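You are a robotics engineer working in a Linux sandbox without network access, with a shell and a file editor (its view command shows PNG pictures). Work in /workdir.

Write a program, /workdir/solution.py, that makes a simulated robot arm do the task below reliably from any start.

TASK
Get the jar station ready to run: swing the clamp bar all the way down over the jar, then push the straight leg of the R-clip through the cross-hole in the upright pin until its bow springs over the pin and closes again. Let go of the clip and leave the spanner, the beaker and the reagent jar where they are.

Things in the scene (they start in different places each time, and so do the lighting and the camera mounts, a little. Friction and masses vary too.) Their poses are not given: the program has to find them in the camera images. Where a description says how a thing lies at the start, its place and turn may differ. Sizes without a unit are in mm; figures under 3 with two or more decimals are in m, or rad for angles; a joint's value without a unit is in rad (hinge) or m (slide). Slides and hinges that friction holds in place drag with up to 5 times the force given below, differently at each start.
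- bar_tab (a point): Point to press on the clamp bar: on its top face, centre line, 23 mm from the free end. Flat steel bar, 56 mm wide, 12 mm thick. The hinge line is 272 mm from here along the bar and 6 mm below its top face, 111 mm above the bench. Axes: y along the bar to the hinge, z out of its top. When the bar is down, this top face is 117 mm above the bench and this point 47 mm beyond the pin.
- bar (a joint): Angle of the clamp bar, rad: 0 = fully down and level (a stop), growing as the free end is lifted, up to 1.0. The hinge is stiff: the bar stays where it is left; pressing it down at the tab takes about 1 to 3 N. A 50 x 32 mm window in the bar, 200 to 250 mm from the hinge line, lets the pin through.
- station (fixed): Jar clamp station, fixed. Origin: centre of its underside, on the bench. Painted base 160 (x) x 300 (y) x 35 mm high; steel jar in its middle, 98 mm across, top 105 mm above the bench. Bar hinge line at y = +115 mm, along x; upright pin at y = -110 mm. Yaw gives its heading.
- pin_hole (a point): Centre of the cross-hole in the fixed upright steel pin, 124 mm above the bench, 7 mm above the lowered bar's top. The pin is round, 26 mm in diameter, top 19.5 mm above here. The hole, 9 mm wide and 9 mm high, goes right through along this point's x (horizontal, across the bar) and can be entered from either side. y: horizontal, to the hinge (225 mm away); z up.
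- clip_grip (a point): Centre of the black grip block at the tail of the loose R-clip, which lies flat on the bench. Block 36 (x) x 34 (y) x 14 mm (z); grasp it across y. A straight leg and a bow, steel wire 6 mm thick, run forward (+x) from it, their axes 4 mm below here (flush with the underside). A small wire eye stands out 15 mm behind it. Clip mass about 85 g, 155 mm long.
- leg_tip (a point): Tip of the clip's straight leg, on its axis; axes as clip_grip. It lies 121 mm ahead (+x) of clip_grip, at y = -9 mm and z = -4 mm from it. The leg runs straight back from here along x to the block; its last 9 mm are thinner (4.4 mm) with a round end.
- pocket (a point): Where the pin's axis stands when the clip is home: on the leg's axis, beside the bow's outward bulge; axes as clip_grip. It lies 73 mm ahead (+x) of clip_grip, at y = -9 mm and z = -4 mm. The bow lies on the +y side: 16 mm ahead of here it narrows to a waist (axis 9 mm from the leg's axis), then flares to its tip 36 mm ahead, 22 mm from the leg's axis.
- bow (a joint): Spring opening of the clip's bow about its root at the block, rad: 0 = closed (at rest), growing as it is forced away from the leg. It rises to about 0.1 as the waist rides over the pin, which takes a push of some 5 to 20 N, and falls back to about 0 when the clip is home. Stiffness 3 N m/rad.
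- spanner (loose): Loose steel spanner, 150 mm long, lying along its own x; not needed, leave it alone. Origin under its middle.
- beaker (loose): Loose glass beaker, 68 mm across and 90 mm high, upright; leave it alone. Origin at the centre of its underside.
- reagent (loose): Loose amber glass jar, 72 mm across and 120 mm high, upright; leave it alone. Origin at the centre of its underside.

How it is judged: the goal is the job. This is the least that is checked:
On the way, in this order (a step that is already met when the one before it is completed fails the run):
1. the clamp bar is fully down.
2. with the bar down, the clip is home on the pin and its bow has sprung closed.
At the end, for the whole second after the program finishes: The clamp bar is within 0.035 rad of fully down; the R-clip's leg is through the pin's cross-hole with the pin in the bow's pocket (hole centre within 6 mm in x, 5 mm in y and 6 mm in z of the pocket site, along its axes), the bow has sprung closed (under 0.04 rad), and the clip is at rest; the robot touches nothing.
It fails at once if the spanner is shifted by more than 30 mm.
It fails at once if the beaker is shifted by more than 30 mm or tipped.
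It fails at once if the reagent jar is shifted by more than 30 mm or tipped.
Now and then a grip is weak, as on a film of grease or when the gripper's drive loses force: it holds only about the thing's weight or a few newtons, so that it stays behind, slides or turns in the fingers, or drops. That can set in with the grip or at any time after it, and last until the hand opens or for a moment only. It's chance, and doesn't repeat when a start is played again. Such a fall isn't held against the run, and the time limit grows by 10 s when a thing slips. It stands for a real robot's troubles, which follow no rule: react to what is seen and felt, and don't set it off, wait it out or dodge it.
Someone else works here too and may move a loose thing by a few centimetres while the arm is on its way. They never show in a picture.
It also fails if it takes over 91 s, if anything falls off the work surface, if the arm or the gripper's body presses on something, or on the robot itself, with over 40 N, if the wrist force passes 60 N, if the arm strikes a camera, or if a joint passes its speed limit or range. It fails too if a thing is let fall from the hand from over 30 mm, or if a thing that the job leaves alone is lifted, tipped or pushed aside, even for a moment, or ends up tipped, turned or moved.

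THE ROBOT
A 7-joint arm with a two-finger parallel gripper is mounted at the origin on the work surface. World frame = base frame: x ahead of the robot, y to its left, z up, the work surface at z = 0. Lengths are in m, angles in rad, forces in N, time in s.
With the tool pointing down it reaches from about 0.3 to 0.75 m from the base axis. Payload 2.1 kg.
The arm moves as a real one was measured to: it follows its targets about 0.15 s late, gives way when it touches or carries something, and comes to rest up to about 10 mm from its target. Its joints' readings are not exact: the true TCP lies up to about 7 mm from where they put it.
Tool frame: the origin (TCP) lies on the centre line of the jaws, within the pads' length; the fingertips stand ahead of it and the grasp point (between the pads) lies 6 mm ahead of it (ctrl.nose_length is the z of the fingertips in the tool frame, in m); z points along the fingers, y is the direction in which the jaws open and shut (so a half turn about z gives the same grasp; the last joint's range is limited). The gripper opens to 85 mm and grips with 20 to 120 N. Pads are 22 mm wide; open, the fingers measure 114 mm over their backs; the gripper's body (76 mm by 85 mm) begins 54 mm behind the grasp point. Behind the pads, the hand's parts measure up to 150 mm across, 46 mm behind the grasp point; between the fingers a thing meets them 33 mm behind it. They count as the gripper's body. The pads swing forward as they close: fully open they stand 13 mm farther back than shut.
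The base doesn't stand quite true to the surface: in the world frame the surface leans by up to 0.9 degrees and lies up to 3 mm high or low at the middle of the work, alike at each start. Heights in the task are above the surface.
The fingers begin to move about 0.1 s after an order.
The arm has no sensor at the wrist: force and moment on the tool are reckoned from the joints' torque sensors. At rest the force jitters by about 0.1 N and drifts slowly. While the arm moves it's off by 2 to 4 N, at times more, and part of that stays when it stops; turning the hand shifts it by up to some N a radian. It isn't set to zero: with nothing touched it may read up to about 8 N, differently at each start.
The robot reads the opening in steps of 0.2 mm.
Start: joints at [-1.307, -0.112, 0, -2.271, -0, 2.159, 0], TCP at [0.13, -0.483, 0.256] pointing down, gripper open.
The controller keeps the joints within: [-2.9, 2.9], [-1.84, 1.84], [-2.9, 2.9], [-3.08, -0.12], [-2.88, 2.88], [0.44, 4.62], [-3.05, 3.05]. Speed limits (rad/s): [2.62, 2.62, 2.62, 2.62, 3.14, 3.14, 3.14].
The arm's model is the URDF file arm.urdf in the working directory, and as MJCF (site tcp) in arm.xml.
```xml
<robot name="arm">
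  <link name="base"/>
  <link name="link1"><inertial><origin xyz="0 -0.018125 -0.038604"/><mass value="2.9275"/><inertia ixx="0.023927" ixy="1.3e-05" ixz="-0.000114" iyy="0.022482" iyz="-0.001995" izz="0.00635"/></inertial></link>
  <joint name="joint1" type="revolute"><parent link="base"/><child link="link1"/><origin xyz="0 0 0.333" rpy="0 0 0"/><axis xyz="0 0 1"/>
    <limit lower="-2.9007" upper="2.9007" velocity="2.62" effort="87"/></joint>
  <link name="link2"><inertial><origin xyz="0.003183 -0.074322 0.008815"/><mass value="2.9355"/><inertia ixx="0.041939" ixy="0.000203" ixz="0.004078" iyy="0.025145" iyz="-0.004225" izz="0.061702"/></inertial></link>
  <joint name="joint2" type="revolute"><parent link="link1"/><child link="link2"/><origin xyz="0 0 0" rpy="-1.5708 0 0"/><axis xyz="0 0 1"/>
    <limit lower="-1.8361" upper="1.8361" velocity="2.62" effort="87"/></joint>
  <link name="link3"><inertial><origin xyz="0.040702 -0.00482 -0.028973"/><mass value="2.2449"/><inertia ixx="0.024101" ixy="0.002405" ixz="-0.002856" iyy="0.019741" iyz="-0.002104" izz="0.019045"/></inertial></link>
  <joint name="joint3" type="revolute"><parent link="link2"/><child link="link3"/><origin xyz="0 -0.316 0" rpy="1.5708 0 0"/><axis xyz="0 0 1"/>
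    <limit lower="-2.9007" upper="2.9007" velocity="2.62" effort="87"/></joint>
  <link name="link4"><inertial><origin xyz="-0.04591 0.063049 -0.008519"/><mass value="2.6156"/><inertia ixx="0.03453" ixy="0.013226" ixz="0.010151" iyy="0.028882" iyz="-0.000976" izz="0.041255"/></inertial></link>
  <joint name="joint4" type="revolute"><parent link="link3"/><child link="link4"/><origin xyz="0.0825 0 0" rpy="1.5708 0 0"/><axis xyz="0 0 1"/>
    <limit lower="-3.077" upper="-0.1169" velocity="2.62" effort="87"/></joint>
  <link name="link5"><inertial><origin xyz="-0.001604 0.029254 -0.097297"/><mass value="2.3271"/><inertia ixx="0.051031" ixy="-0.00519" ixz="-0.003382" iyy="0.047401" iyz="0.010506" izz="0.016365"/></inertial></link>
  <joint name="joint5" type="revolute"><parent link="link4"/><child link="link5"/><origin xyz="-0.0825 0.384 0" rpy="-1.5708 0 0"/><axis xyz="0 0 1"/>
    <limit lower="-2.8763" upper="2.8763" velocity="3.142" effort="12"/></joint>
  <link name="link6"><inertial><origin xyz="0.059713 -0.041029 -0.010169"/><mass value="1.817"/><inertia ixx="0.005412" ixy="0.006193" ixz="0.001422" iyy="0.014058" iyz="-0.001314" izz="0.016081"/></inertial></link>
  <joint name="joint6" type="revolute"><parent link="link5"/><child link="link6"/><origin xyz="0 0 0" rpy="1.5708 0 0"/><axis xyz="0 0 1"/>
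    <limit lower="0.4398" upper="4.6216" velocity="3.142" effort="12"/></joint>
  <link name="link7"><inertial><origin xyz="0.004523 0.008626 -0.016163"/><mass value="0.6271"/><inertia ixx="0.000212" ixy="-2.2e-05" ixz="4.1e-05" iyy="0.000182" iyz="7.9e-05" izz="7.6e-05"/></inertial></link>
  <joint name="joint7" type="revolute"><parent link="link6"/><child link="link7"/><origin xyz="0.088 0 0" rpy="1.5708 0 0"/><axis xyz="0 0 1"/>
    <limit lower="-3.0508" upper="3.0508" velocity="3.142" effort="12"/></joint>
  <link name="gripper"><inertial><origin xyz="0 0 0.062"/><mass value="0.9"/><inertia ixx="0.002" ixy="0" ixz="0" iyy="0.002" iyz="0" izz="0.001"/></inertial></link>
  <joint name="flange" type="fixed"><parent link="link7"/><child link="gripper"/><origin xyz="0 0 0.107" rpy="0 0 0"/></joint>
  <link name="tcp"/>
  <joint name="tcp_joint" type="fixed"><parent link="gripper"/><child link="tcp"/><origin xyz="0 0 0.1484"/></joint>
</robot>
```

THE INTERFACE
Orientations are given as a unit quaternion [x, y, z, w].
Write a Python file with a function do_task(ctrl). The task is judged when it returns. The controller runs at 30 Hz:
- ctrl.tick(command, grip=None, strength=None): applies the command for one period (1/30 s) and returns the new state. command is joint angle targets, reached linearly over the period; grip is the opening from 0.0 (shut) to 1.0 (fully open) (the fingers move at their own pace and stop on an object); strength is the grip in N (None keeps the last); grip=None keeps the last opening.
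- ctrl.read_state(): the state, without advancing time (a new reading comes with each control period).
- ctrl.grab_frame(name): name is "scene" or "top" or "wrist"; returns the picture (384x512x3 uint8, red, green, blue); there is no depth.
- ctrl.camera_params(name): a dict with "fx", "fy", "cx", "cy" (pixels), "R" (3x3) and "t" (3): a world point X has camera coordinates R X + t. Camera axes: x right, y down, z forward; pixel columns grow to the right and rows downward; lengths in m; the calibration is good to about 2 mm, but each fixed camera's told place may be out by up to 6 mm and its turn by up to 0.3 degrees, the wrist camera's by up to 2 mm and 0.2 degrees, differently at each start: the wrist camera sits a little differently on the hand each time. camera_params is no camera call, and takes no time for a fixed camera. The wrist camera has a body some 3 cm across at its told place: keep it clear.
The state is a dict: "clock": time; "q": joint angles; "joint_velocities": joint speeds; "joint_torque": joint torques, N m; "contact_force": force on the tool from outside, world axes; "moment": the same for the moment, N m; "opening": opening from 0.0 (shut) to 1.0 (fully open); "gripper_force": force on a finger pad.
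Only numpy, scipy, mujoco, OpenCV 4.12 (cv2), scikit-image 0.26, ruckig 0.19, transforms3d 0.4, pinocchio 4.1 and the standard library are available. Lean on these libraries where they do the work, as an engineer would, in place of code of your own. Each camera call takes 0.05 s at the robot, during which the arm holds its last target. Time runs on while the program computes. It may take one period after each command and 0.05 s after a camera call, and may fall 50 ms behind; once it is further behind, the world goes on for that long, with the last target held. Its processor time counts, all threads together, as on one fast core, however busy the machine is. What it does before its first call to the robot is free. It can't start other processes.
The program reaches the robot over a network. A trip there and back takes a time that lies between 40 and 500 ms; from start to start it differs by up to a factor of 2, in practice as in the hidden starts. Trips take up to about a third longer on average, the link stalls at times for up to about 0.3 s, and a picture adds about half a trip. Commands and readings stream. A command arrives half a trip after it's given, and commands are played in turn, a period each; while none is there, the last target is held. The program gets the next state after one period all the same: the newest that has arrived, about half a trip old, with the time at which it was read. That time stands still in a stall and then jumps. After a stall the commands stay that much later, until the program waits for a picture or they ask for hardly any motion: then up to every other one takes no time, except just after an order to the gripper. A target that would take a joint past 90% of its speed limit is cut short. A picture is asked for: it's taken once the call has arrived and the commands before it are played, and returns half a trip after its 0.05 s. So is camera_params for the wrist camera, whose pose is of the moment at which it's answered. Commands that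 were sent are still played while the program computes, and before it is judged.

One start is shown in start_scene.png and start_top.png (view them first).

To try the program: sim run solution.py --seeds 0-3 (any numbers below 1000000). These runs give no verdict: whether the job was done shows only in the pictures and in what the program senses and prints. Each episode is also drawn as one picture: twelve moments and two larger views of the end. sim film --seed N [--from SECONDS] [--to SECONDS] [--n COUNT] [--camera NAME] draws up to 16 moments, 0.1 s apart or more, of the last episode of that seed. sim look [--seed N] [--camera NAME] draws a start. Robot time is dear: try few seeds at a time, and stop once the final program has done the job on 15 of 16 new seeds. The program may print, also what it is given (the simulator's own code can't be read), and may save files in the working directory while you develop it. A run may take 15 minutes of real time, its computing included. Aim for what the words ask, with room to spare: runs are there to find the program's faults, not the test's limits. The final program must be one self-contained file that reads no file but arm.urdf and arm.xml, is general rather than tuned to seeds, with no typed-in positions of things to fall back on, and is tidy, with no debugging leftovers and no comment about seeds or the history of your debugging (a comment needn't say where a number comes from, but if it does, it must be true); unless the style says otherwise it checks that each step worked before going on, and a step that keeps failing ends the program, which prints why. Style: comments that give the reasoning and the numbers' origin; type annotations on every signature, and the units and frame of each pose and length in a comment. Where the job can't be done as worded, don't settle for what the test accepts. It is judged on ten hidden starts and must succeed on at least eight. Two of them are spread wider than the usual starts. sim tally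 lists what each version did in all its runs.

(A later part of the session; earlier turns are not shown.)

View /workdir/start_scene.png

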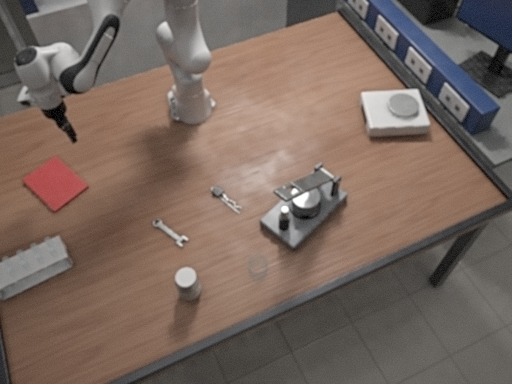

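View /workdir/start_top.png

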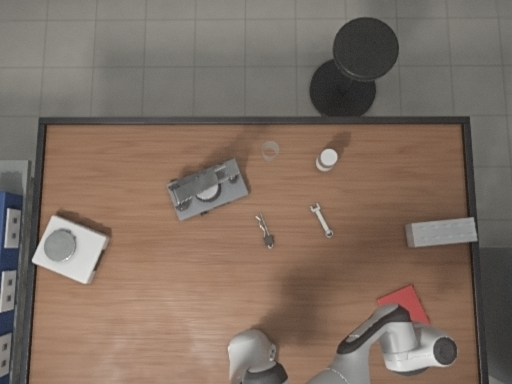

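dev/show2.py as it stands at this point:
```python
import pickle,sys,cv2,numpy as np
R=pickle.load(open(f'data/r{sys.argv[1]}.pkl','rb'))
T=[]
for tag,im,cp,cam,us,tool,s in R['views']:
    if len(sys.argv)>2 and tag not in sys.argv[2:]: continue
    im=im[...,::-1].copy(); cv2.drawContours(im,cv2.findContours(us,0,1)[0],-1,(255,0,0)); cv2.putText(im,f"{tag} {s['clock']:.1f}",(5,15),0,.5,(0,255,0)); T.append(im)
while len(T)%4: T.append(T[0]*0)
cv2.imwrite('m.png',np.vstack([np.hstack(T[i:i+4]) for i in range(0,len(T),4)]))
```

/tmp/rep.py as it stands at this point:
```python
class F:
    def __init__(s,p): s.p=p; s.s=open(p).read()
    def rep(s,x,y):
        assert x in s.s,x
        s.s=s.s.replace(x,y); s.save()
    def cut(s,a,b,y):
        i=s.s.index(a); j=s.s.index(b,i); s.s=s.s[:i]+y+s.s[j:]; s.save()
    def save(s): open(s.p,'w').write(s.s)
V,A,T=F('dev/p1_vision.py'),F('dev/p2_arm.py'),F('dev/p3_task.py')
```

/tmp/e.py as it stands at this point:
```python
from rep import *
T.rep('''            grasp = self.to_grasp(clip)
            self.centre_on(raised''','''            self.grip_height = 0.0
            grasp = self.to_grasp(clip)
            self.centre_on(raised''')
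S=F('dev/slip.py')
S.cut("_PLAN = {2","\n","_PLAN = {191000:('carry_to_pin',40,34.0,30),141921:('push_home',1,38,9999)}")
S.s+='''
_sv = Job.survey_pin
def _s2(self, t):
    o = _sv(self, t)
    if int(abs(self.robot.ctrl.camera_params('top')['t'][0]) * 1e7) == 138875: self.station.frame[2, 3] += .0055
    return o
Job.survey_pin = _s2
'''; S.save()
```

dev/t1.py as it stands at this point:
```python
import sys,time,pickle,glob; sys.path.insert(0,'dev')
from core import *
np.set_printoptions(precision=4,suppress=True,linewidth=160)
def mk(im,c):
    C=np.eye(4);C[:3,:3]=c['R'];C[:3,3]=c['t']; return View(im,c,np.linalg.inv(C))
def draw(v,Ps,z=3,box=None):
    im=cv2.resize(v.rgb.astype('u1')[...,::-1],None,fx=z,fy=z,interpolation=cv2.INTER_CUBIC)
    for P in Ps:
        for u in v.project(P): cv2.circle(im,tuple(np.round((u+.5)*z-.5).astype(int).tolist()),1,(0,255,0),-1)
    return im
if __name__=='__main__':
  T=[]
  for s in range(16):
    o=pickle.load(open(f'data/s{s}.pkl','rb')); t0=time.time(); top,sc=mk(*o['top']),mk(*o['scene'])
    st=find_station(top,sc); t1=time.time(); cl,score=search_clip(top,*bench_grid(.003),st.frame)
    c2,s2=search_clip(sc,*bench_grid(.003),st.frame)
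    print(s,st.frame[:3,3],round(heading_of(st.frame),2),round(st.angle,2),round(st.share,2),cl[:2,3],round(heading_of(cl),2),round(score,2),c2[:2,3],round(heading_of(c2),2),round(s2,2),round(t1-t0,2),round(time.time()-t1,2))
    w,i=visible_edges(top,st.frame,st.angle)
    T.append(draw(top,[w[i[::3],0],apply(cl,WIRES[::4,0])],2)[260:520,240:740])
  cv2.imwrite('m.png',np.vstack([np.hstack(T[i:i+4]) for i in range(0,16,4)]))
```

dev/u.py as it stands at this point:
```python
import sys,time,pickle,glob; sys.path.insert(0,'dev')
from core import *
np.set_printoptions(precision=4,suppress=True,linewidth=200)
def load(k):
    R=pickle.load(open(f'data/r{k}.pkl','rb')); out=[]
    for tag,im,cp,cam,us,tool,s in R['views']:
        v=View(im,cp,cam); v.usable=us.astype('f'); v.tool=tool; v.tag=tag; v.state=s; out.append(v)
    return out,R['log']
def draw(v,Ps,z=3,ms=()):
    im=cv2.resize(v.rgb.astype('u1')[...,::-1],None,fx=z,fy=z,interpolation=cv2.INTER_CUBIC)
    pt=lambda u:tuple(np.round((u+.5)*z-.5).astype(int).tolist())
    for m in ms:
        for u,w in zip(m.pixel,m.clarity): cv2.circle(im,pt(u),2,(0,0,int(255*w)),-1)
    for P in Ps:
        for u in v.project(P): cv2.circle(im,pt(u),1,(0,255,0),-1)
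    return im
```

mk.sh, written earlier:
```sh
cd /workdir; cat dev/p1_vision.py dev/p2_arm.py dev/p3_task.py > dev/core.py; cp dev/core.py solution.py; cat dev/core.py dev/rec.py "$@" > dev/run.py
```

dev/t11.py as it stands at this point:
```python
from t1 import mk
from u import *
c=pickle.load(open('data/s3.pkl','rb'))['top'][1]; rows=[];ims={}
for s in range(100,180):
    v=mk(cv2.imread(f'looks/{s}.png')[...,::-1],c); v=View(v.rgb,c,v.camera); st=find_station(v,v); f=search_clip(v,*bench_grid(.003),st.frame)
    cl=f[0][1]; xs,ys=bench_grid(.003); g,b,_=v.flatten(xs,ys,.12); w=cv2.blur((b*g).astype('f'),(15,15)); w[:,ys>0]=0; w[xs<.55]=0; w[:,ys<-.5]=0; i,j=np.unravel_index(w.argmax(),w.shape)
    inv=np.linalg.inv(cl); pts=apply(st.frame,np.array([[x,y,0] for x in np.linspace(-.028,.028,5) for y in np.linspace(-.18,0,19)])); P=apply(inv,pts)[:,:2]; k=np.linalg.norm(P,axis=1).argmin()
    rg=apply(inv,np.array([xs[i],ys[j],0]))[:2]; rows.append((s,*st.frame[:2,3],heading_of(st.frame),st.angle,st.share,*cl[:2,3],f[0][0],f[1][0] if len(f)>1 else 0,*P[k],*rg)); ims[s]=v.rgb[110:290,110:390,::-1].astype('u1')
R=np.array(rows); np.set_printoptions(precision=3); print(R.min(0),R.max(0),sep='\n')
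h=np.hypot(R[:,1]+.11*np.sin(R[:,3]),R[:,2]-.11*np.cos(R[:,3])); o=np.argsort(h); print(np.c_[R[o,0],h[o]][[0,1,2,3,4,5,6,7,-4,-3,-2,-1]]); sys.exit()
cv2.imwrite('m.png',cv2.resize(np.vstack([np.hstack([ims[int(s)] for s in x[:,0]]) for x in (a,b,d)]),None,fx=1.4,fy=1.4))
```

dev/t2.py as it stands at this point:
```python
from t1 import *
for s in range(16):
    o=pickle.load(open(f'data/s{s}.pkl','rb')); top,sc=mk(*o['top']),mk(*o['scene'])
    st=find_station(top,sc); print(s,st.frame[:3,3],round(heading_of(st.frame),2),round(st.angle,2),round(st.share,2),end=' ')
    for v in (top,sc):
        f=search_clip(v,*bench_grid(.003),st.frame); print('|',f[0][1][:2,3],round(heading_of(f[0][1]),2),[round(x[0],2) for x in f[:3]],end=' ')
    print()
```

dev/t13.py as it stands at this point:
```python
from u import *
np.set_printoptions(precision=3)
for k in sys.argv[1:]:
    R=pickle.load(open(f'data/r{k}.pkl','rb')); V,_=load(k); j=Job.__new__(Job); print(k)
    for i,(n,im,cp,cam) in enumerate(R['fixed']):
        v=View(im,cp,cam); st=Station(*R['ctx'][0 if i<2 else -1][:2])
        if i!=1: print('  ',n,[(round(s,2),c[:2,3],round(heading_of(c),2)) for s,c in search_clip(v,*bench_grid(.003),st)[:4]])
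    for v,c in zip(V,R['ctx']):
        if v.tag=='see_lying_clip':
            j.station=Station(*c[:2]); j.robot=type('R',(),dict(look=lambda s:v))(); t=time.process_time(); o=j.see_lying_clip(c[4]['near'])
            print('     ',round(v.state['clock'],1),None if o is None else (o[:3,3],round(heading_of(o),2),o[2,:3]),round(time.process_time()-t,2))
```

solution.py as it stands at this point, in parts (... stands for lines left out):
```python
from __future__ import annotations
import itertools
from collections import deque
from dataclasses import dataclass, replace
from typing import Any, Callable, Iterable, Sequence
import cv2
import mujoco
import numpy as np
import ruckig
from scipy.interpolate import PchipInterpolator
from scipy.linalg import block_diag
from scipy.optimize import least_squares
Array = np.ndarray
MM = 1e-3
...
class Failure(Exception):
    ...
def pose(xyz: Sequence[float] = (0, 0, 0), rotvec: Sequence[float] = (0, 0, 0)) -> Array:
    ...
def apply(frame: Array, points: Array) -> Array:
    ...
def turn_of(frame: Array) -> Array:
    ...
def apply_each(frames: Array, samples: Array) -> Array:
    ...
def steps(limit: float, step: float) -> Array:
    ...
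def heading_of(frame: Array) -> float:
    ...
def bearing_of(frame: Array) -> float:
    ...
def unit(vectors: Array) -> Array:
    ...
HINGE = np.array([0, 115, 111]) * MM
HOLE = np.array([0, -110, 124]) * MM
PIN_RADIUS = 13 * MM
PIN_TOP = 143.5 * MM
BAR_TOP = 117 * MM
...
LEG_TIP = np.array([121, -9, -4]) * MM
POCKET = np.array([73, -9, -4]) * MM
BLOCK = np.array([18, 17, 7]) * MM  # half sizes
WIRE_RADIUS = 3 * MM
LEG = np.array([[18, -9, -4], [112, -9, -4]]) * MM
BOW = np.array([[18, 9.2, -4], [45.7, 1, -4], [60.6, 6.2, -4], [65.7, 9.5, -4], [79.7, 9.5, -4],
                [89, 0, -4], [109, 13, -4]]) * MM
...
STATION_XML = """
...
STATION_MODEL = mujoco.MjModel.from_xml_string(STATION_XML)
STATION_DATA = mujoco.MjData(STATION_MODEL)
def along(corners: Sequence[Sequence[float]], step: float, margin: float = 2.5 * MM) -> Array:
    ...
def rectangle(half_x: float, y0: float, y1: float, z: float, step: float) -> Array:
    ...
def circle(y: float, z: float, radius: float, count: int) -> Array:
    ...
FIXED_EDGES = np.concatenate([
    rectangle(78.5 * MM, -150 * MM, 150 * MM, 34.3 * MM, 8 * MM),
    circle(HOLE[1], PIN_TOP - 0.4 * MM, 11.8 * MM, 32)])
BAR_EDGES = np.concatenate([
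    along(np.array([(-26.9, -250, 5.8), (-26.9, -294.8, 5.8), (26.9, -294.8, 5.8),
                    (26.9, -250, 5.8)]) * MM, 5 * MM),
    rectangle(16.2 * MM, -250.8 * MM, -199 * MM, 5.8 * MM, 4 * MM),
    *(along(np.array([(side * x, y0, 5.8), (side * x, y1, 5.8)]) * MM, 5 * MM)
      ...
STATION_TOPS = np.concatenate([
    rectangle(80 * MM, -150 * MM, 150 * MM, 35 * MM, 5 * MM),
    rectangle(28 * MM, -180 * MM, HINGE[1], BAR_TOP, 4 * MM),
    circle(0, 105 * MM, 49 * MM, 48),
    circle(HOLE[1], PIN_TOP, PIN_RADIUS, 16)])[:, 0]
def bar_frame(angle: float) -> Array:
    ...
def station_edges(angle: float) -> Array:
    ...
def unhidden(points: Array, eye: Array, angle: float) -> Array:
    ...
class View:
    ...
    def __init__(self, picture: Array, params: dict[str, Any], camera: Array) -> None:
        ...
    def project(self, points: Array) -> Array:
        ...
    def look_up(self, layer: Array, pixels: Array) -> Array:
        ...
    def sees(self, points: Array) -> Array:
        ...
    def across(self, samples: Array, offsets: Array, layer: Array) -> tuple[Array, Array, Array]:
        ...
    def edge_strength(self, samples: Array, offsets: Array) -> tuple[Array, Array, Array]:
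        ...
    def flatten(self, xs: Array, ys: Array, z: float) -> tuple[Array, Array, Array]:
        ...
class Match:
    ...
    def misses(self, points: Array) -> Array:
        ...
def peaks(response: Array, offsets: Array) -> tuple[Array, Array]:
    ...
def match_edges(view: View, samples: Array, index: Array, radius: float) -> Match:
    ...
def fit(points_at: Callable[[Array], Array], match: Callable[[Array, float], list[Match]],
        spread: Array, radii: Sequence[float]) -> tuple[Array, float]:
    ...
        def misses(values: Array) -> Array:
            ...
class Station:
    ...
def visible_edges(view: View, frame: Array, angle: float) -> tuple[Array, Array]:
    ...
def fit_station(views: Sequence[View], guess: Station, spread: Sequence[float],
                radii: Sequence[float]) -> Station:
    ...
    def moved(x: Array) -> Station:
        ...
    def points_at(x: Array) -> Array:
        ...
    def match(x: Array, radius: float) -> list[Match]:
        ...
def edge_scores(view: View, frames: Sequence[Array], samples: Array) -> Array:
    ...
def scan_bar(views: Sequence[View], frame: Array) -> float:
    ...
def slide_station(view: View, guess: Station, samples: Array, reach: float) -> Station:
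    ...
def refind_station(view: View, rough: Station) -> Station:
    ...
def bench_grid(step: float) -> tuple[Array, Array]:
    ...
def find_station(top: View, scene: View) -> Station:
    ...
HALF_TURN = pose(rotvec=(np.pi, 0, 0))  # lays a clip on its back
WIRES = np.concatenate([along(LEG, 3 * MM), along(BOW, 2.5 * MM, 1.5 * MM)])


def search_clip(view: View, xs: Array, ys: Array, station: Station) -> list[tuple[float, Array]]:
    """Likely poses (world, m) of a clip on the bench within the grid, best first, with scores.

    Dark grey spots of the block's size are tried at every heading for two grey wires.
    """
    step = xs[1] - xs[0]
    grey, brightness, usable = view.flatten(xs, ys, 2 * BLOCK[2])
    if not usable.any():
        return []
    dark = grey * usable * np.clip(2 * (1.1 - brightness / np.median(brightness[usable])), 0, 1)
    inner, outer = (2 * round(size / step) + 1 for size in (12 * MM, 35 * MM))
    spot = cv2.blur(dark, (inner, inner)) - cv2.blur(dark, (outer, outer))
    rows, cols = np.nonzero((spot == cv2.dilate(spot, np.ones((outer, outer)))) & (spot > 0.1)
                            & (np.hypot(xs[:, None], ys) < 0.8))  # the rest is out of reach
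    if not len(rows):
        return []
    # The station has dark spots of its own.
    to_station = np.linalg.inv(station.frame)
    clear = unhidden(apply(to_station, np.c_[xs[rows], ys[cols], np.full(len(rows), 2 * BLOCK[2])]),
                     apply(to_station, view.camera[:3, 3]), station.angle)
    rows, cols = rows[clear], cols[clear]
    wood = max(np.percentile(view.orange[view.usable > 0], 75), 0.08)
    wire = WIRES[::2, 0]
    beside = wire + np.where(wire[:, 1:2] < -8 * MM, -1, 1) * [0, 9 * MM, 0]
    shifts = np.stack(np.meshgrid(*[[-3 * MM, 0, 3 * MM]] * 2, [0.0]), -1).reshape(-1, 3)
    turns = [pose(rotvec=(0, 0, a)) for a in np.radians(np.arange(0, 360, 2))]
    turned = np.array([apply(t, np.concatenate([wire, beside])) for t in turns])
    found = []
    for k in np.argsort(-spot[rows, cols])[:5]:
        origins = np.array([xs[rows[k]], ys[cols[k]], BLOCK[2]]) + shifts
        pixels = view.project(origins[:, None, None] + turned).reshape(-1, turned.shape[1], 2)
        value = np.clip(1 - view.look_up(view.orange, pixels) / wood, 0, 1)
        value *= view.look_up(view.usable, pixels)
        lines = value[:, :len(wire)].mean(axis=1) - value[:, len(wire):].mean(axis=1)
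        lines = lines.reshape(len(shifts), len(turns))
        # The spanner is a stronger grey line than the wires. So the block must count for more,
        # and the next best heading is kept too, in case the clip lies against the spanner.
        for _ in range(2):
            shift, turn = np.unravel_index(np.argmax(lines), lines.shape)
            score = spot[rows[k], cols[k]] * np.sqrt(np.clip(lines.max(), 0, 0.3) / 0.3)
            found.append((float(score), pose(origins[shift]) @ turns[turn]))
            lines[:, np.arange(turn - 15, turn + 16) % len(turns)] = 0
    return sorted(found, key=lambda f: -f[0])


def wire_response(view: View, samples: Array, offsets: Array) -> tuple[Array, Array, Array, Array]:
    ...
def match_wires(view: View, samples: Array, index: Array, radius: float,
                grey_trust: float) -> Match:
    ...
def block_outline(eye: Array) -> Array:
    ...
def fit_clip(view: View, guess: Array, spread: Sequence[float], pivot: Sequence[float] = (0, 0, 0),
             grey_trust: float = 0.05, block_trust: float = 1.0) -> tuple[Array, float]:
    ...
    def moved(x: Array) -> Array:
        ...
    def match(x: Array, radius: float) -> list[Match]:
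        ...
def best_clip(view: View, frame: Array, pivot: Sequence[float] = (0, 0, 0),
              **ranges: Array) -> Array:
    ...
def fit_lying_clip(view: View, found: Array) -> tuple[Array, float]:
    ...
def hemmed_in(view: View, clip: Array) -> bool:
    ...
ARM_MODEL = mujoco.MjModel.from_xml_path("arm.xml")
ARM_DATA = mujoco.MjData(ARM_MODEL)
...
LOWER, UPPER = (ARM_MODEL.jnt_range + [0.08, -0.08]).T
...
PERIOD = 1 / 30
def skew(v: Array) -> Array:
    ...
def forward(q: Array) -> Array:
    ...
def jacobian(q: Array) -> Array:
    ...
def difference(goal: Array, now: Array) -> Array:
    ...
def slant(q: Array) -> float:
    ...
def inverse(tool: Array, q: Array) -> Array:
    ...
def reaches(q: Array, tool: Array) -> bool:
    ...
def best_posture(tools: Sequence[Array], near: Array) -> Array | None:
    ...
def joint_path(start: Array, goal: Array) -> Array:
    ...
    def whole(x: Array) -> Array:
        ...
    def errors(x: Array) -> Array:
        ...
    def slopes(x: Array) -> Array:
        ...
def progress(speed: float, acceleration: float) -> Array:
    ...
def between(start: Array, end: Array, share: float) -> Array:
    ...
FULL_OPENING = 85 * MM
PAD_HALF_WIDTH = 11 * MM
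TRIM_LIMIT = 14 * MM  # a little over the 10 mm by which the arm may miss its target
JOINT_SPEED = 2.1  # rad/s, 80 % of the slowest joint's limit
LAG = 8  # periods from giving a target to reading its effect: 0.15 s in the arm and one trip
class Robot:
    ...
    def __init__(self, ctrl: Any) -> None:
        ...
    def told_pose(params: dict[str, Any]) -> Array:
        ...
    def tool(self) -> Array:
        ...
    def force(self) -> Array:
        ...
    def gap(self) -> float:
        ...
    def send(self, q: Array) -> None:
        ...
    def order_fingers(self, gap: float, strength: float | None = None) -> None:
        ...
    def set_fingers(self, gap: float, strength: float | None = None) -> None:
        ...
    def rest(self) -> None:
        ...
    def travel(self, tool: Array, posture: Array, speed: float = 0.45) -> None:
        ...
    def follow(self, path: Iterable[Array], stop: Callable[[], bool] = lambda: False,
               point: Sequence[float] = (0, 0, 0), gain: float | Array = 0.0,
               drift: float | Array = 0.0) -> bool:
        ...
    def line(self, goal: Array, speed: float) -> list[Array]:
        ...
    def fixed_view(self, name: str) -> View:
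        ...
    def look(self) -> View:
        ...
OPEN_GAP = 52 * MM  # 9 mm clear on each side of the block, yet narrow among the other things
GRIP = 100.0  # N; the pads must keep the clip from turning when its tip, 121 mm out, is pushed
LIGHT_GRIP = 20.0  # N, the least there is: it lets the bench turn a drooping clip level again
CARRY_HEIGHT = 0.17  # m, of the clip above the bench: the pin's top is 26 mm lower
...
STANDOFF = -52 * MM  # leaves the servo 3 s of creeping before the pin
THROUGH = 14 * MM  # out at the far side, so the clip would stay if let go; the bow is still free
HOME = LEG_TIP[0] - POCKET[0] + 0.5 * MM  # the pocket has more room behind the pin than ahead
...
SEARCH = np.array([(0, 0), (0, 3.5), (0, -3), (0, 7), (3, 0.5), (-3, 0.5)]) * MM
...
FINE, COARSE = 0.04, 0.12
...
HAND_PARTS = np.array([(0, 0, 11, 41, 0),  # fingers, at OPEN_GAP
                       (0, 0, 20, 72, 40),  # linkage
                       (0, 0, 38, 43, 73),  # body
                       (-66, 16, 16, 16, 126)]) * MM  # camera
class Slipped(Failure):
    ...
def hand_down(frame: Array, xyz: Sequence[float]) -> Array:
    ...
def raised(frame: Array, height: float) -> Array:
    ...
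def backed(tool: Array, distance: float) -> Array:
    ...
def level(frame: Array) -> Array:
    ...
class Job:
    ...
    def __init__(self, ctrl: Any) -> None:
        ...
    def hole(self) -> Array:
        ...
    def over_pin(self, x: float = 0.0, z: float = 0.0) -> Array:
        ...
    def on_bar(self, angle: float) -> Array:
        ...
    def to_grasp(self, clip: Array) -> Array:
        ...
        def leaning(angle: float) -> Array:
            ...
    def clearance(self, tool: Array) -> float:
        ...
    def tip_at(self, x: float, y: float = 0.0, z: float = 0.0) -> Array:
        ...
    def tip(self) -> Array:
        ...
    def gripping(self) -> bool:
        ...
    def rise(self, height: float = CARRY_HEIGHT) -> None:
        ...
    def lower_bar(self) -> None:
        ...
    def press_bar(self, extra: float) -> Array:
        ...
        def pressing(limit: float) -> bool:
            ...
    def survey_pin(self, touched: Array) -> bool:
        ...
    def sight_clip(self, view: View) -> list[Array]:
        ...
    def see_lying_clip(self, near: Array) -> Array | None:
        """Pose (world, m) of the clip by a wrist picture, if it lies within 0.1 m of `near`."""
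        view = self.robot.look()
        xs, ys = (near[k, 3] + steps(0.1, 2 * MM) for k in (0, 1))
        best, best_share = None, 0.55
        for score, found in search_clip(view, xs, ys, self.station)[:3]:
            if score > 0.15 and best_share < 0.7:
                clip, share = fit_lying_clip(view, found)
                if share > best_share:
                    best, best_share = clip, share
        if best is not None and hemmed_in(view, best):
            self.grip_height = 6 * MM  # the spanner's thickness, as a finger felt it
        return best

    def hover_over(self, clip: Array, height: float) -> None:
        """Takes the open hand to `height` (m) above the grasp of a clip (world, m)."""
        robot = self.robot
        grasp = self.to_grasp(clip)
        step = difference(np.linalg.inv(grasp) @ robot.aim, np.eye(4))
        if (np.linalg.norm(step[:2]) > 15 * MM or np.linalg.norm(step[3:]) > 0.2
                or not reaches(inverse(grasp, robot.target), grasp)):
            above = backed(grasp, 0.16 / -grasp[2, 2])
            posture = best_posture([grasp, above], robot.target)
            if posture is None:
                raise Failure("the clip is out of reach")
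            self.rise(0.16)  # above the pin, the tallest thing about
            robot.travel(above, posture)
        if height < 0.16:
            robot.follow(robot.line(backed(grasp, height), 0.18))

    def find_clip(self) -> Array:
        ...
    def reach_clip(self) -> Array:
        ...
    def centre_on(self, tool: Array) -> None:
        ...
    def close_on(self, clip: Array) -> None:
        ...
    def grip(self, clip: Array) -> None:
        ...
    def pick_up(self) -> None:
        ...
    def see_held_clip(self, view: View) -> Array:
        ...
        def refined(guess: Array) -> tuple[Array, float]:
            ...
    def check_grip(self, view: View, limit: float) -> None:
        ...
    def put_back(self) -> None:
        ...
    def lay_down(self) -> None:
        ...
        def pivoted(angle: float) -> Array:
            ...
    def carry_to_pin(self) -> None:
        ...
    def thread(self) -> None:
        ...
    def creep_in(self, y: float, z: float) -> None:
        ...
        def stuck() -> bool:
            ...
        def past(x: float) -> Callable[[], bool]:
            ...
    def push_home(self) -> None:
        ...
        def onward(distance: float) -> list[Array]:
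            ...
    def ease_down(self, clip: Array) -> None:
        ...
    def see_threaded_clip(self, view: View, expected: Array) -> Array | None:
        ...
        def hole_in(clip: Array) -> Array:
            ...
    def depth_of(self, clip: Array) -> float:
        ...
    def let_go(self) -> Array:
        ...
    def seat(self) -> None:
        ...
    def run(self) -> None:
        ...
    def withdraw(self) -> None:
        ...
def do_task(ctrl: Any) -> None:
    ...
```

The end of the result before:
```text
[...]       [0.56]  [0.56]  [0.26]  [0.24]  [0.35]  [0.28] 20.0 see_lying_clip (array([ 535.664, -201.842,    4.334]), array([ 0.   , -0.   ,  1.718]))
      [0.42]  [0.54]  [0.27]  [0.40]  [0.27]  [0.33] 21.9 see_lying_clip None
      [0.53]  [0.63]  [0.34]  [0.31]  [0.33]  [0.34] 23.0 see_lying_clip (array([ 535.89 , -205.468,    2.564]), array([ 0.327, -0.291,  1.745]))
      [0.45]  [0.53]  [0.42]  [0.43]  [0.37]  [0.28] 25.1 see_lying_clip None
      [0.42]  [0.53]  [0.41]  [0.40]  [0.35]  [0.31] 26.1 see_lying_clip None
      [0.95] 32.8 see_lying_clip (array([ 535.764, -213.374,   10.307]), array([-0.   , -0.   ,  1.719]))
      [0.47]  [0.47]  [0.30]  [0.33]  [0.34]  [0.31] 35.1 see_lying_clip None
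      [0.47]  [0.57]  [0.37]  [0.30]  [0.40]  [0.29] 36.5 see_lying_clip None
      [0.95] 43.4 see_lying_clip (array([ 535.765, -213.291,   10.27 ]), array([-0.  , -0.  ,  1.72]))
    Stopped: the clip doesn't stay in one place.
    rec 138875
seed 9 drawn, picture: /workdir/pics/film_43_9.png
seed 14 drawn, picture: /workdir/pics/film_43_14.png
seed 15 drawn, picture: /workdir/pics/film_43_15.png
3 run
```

```bash
cd /workdir && python dev/show2.py 138875 see_lying_clip; sim tally | tail -3
```

View /workdir/m.png

```text
version 14, dev/run.py: 2 runs, on seeds 11,13; peak wrist force 17 N, highest fall 2 mm, largest shift of a thing to be left alone 0 mm
version 15, dev/run.py: 3 runs, on seeds 9,14-15; peak wrist force 16 N, highest fall 118 mm, largest shift of a thing to be left alone 2 mm
The program as it stands hasn't run.
```

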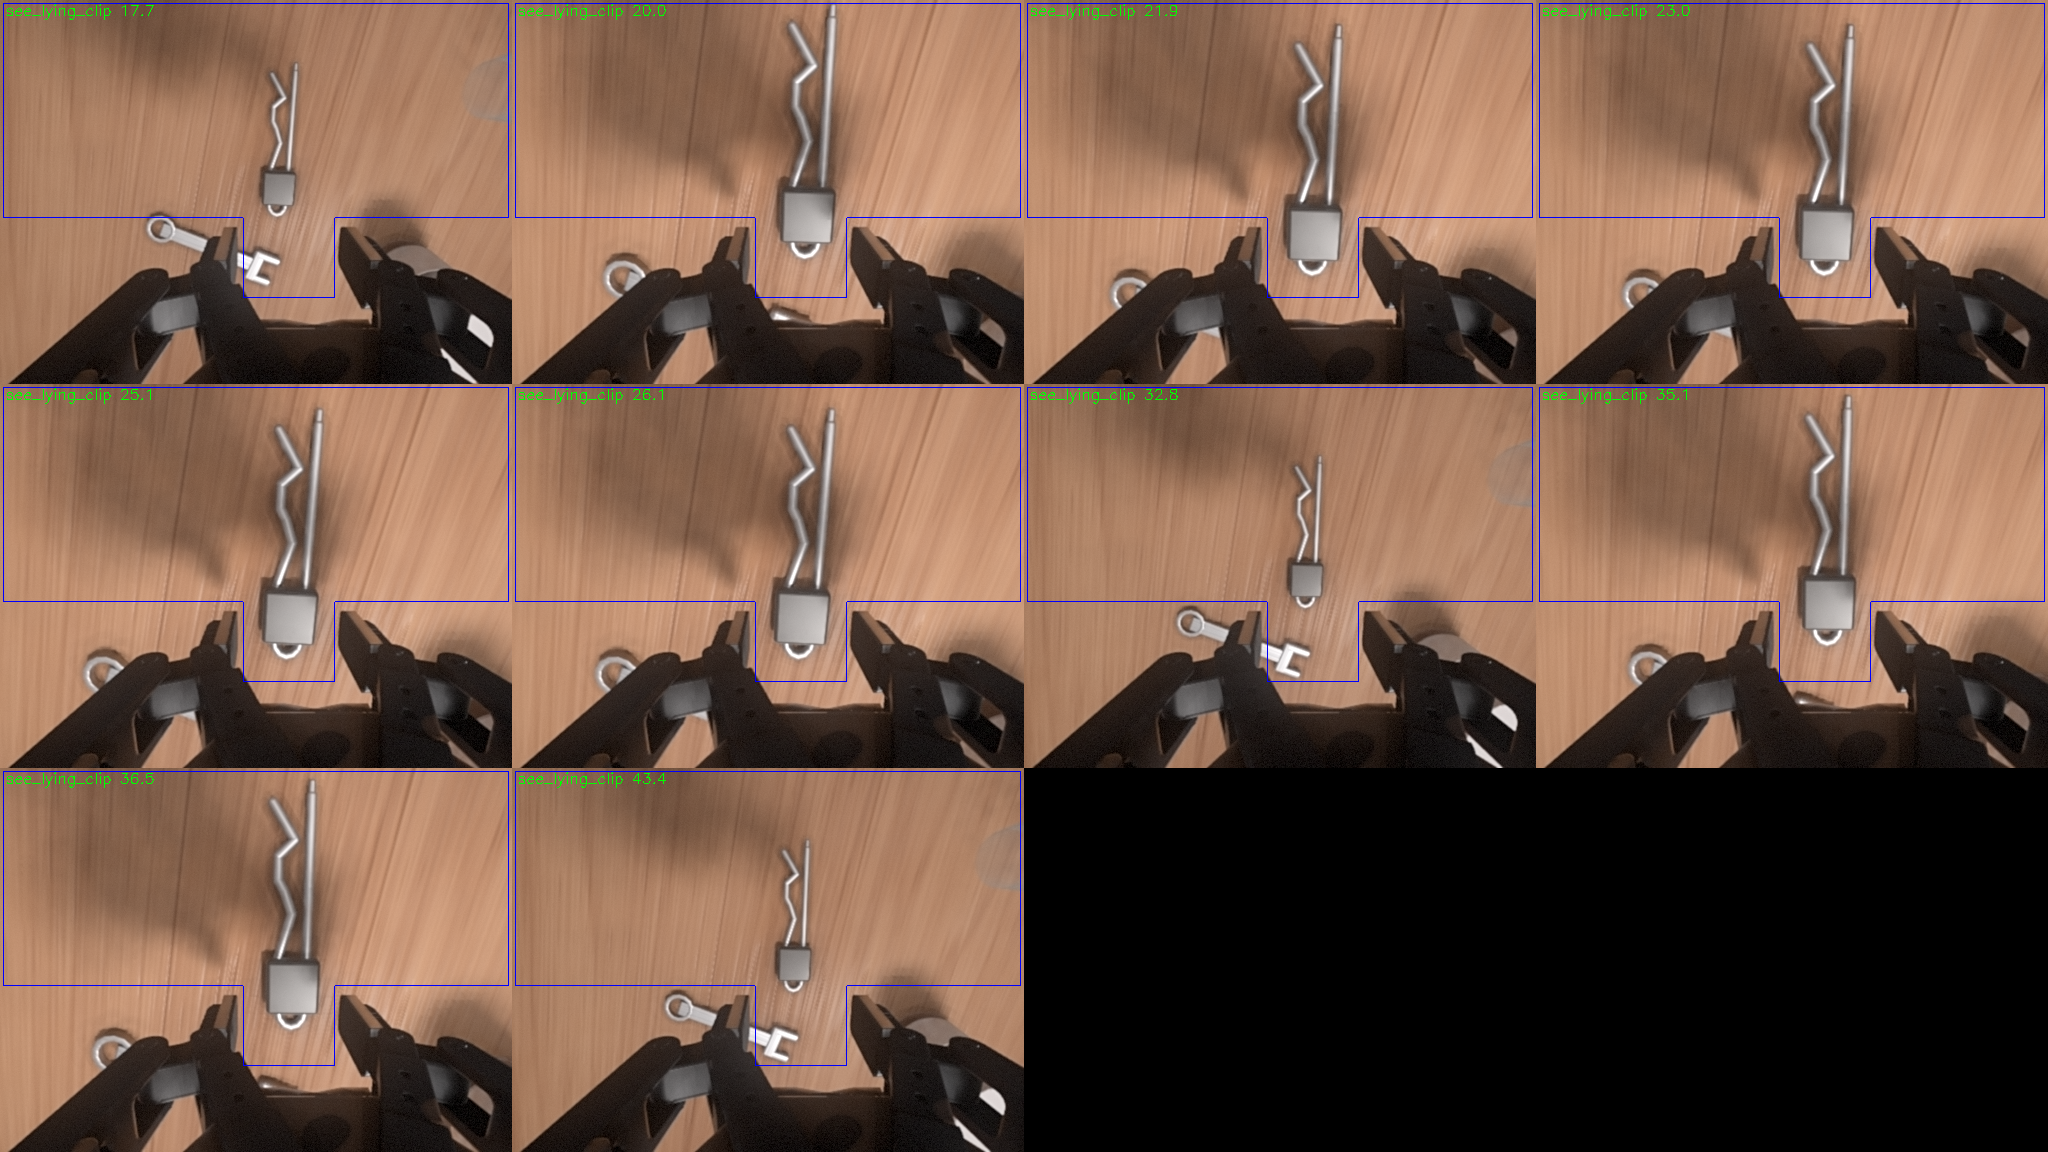

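```bash
cd /workdir && cp dev/core.py dev/core_old.py; cat > /tmp/e.py <<'E'
from rep import *
V.rep('''    dark = grey * usable * np.clip(2 * (1.1 - brightness / np.median(brightness[usable])), 0, 1)
''','''    # The black block can glint as bright as the wood, so being dark is only a bonus.
    dark = grey * usable * np.clip(1.5 - brightness / np.median(brightness[usable]), 0.7, 1)
''')
V.rep("Dark grey spots of","Grey spots of")
T.rep('''        for score, found in search_clip(view, xs, ys, self.station)[:3]:
            if score > 0.15 and best_share < 0.7:
                clip, share = fit_lying_clip(view, found)
''','''        found = [clip for score, clip in search_clip(view, xs, ys, self.station) if score > 0.15]
        for guess in [*found[:1], level(near), *found[1:3]]:
            if best_share < 0.75:
                clip, share = fit_lying_clip(view, guess)
''')
T.rep('''        if height < 0.16:
            robot.follow(''','''        if abs(robot.aim[2, 3] - grasp[2, 3] - height) > 20 * MM or height < 0.16:
            robot.follow(''')
E
PYTHONPATH=/tmp python /tmp/e.py; sh dev/mk.sh; cat > dev/t16.py <<'E'
from t1 import mk
from u import *
import core_old
from multiprocessing import Pool
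c=pickle.load(open('data/s3.pkl','rb'))['top'][1]
def f(s):
    if s<100:
        D=pickle.load(open(f'data/s{s}.pkl','rb')); m=mk(*D['top']); v=View(m.rgb,D['top'][1],m.camera)
    else: v=mk(cv2.imread(f'looks/{s}.png')[...,::-1],c); v=View(v.rgb,c,v.camera)
    st=find_station(v,v); a=core_old.search_clip(v,*bench_grid(.003),st); b=search_clip(v,*bench_grid(.003),st)
    d=[np.linalg.norm(x[1][:2,3]-a[0][1][:2,3]) for x in b]; o=[x[0] for x,e in zip(b,d) if e>.02]+[0]; t=[x[0] for x,e in zip(b,d) if e<.02]+[0]
    return s,a[0][0],t[0],o[0],abs(difference(a[0][1],b[0][1])[5])
with Pool(4) as p: R=np.array(p.map(f,[*range(16),*range(100,180)]))
print(R[np.argsort(R[:,2]-R[:,3])[:12]].round(2)); print(R[np.argsort(R[:,1])[:5]].round(2),R[:,4].max())
E
export OMP_NUM_THREADS=1; python dev/t16.py 2>&1 | tail -20; sed -i 's/j=Job.__new__(Job); print(k)/j=Job.__new__(Job); print(k)/; s/search_clip(v,\*bench_grid(.003),st)\[:4\]/search_clip(v,*bench_grid(.003),st)[:3]/' dev/t13.py; python dev/t13.py 138875 191000 211796 281241 229113 317506 41078 230515 141921 157067
```

```text
[[170.     0.26   0.24   0.35   0.52]
 [177.     0.22   0.18   0.29   1.05]
 [171.     0.26   0.2    0.29   0.24]
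 [143.     0.29   0.24   0.32   0.49]
 [119.     0.32   0.27   0.36   2.72]
 [179.     0.3    0.25   0.33   2.16]
 [174.     0.35   0.26   0.34   3.07]
 [173.     0.24   0.19   0.26   1.05]
 [109.     0.38   0.26   0.34   0.8 ]
 [121.     0.27   0.21   0.28   1.05]
 [151.     0.33   0.27   0.33   2.62]
 [ 12.     0.32   0.28   0.35   1.57]]
[[177.     0.22   0.18   0.29   1.05]
 [ 15.     0.22   0.29   0.32   1.22]
 [ 14.     0.24   0.29   0.35   0.21]
 [111.     0.24   0.32   0.3    0.  ]
 [173.     0.24   0.19   0.26   1.05]] 3.0717794835100225
138875
   top [(0.32, array([ 0.527, -0.297]), 2.97), (0.3, array([ 0.419, -0.273]), -0.21), (0.29, array([ 0.53 , -0.204]), 1.75)]
   top [(0.32, array([ 0.527, -0.297]), 2.97), (0.3, array([ 0.419, -0.273]), -0.21), (0.3, array([ 0.53 , -0.204]), 1.75)]
   top [(0.32, array([ 0.527, -0.297]), 2.97), (0.3, array([ 0.419, -0.273]), -0.21), (0.29, array([ 0.53 , -0.201]), 1.75)]
      17.7 (array([ 0.536, -0.214,  0.008]), 1.72, array([ 0., -0.,  1.])) 0.42
      20.0 (array([ 0.536, -0.211,  0.011]), 1.72, array([ 0., -0.,  1.])) 0.37
      21.9 (array([ 0.536, -0.211,  0.011]), 1.72, array([ 0., -0.,  1.])) 1.42
      23.0 (array([ 0.536, -0.211,  0.011]), 1.72, array([ 0., -0.,  1.])) 1.82
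      25.1 (array([ 0.536, -0.211,  0.011]), 1.72, array([ 0., -0.,  1.])) 1.78
      26.1 (array([ 0.536, -0.211,  0.011]), 1.72, array([ 0., -0.,  1.])) 1.57
      32.8 (array([ 0.536, -0.213,  0.01 ]), 1.72, array([ 0., -0.,  1.])) 0.32
      35.1 (array([ 0.536, -0.211,  0.011]), 1.72, array([ 0., -0.,  1.])) 0.28
      36.5 (array([ 0.536, -0.211,  0.011]), 1.72, array([ 0., -0.,  1.])) 0.28
      43.4 (array([ 0.536, -0.213,  0.01 ]), 1.72, array([ 0., -0.,  1.])) 0.38
191000
   top [(0.4, array([ 0.575, -0.192]), -2.86), (0.31, array([ 0.512, -0.078]), 2.58), (0.3, array([ 0.425, -0.021]), -0.52)]
   top [(0.34, array([ 0.542, -0.102]), 2.51), (0.34, array([ 0.548, -0.102]), -2.06), (0.3, array([ 0.422, -0.018]), -0.52)]
      16.3 (array([ 0.551, -0.207,  0.014]), -2.86, array([0., 0., 1.])) 0.27
      18.6 (array([ 0.551, -0.206,  0.013]), -2.86, array([0., 0., 1.])) 0.25
      24.8 (array([ 0.556, -0.21 ,  0.013]), -2.86, array([0., 0., 1.])) 0.29
      26.1 (array([ 0.556, -0.21 ,  0.013]), -2.86, array([0., 0., 1.])) 0.26
      43.1 (array([ 0.547, -0.109,  0.015]), -2.12, array([ 0., -0.,  1.])) 0.29
      46.3 (array([ 0.545, -0.108,  0.012]), -2.12, array([0., 0., 1.])) 0.28
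211796
   top [(0.33, array([ 0.515, -0.3  ]), 3.07), (0.32, array([ 0.413, -0.288]), -0.1), (0.28, array([ 0.497, -0.18 ]), 0.98)]
   top [(0.33, array([ 0.515, -0.3  ]), 3.11), (0.32, array([ 0.413, -0.288]), -0.1), (0.3, array([0.383, 0.009]), 0.28)]
      18.1 (array([ 0.502, -0.188,  0.011]), 0.96, array([-0., -0.,  1.])) 0.28
      20.0 (array([ 0.502, -0.186,  0.009]), 0.96, array([-0., -0.,  1.])) 0.29
      48.8 (array([0.388, 0.003, 0.013]), 0.22, array([0., 0., 1.])) 0.31
      50.6 (array([0.389, 0.006, 0.013]), 0.25, array([ 0.296, -0.011,  0.955])) 0.87
      59.7 (array([0.388, 0.006, 0.014]), 0.25, array([ 0.222, -0.005,  0.975])) 0.94
      61.2 (array([0.39 , 0.004, 0.013]), 0.27, array([ 0.298, -0.01 ,  0.955])) 0.74
281241
   top [(0.42, array([ 0.443, -0.072]), -0.59), (0.36, array([ 0.452, -0.312]), -0.35), (0.34, array([ 0.554, -0.351]), 2.83)]
      16.8 (array([ 0.457, -0.061,  0.012]), -0.64, array([0., 0., 1.])) 0.28
      20.9 (array([ 0.457, -0.056,  0.013]), -0.64, array([ 0., -0.,  1.])) 0.3
      28.4 (array([ 0.465, -0.043,  0.013]), -0.69, array([-0.,  0.,  1.])) 1.22
      32.3 (array([ 0.467, -0.044,  0.01 ]), -0.69, array([0., 0., 1.])) 0.26
      40.2 (array([ 0.47 , -0.04 ,  0.012]), -0.7, array([-0., -0.,  1.])) 0.27
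      45.5 (array([ 0.469, -0.043,  0.011]), -0.7, array([0., 0., 1.])) 0.3
229113
   top [(0.41, array([0.617, 0.033]), -1.75), (0.3, array([ 0.401, -0.321]), -0.14), (0.3, array([ 0.506, -0.336]), 3.04)]
      15.4 (array([0.631, 0.031, 0.012]), -1.79, array([0., 0., 1.])) 0.29
      17.1 (array([0.63 , 0.033, 0.01 ]), -1.79, array([0., 0., 1.])) 0.27
      32.1 (array([0.621, 0.028, 0.01 ]), -1.77, array([0., 0., 1.])) 0.29
      33.6 (array([0.622, 0.028, 0.01 ]), -1.78, array([ 0., -0.,  1.])) 0.27
317506
   top [(0.37, array([ 0.557, -0.081]), 1.08), (0.28, array([ 0.377, -0.294]), -0.35), (0.28, array([ 0.479, -0.333]), 2.83)]
      14.4 (array([ 0.537, -0.071,  0.006]), 1.02, array([ 0., -0.,  1.])) 0.27
      16.9 (array([ 0.537, -0.07 ,  0.008]), 1.03, array([0., 0., 1.])) 0.28
41078
   top [(0.36, array([ 0.572, -0.054]), -1.29), (0.35, array([ 0.533, -0.318]), -2.97), (0.34, array([ 0.428, -0.33 ]), 0.14)]
      16.6 (array([ 0.56 , -0.075,  0.009]), -1.33, array([ 0., -0.,  1.])) 0.26
      19.0 (array([ 0.561, -0.074,  0.01 ]), -1.32, array([ 0., -0.,  1.])) 0.28
      36.2 (array([ 0.554, -0.074,  0.01 ]), -1.37, array([0., 0., 1.])) 0.27
      37.9 (array([ 0.554, -0.075,  0.01 ]), -1.37, array([0., 0., 1.])) 0.29
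230515
   top [(0.34, array([ 0.548, -0.282]), 3.0), (0.32, array([ 0.596, -0.039]), 0.24), (0.31, array([ 0.446, -0.264]), -0.14)]
      28.9 (array([ 0.599, -0.051,  0.011]), 0.19, array([ 0., -0.,  1.])) 0.27
      32.3 (array([ 0.599, -0.052,  0.011]), 0.2, array([ 0., -0.,  1.])) 0.24
141921
   top [(0.35, array([ 0.503, -0.069]), -2.9), (0.33, array([ 0.398, -0.09 ]), 0.24), (0.29, array([ 0.68 , -0.216]), 3.11)]
      17.1 (array([ 0.685, -0.224,  0.011]), 3.09, array([0., 0., 1.])) 0.25
      19.4 (array([ 0.684, -0.221,  0.012]), 3.1, array([0., 0., 1.])) 0.25
157067
   top [(0.35, array([ 0.569, -0.312]), 2.97), (0.34, array([ 0.464, -0.288]), -0.21), (0.33, array([ 0.662, -0.123]), -1.5)]
      15.7 (array([ 0.638, -0.157,  0.017]), -1.52, array([-0.,  0.,  1.])) 0.25
      18.0 (array([ 0.638, -0.156,  0.014]), -1.51, array([0., 0., 1.])) 0.23
```

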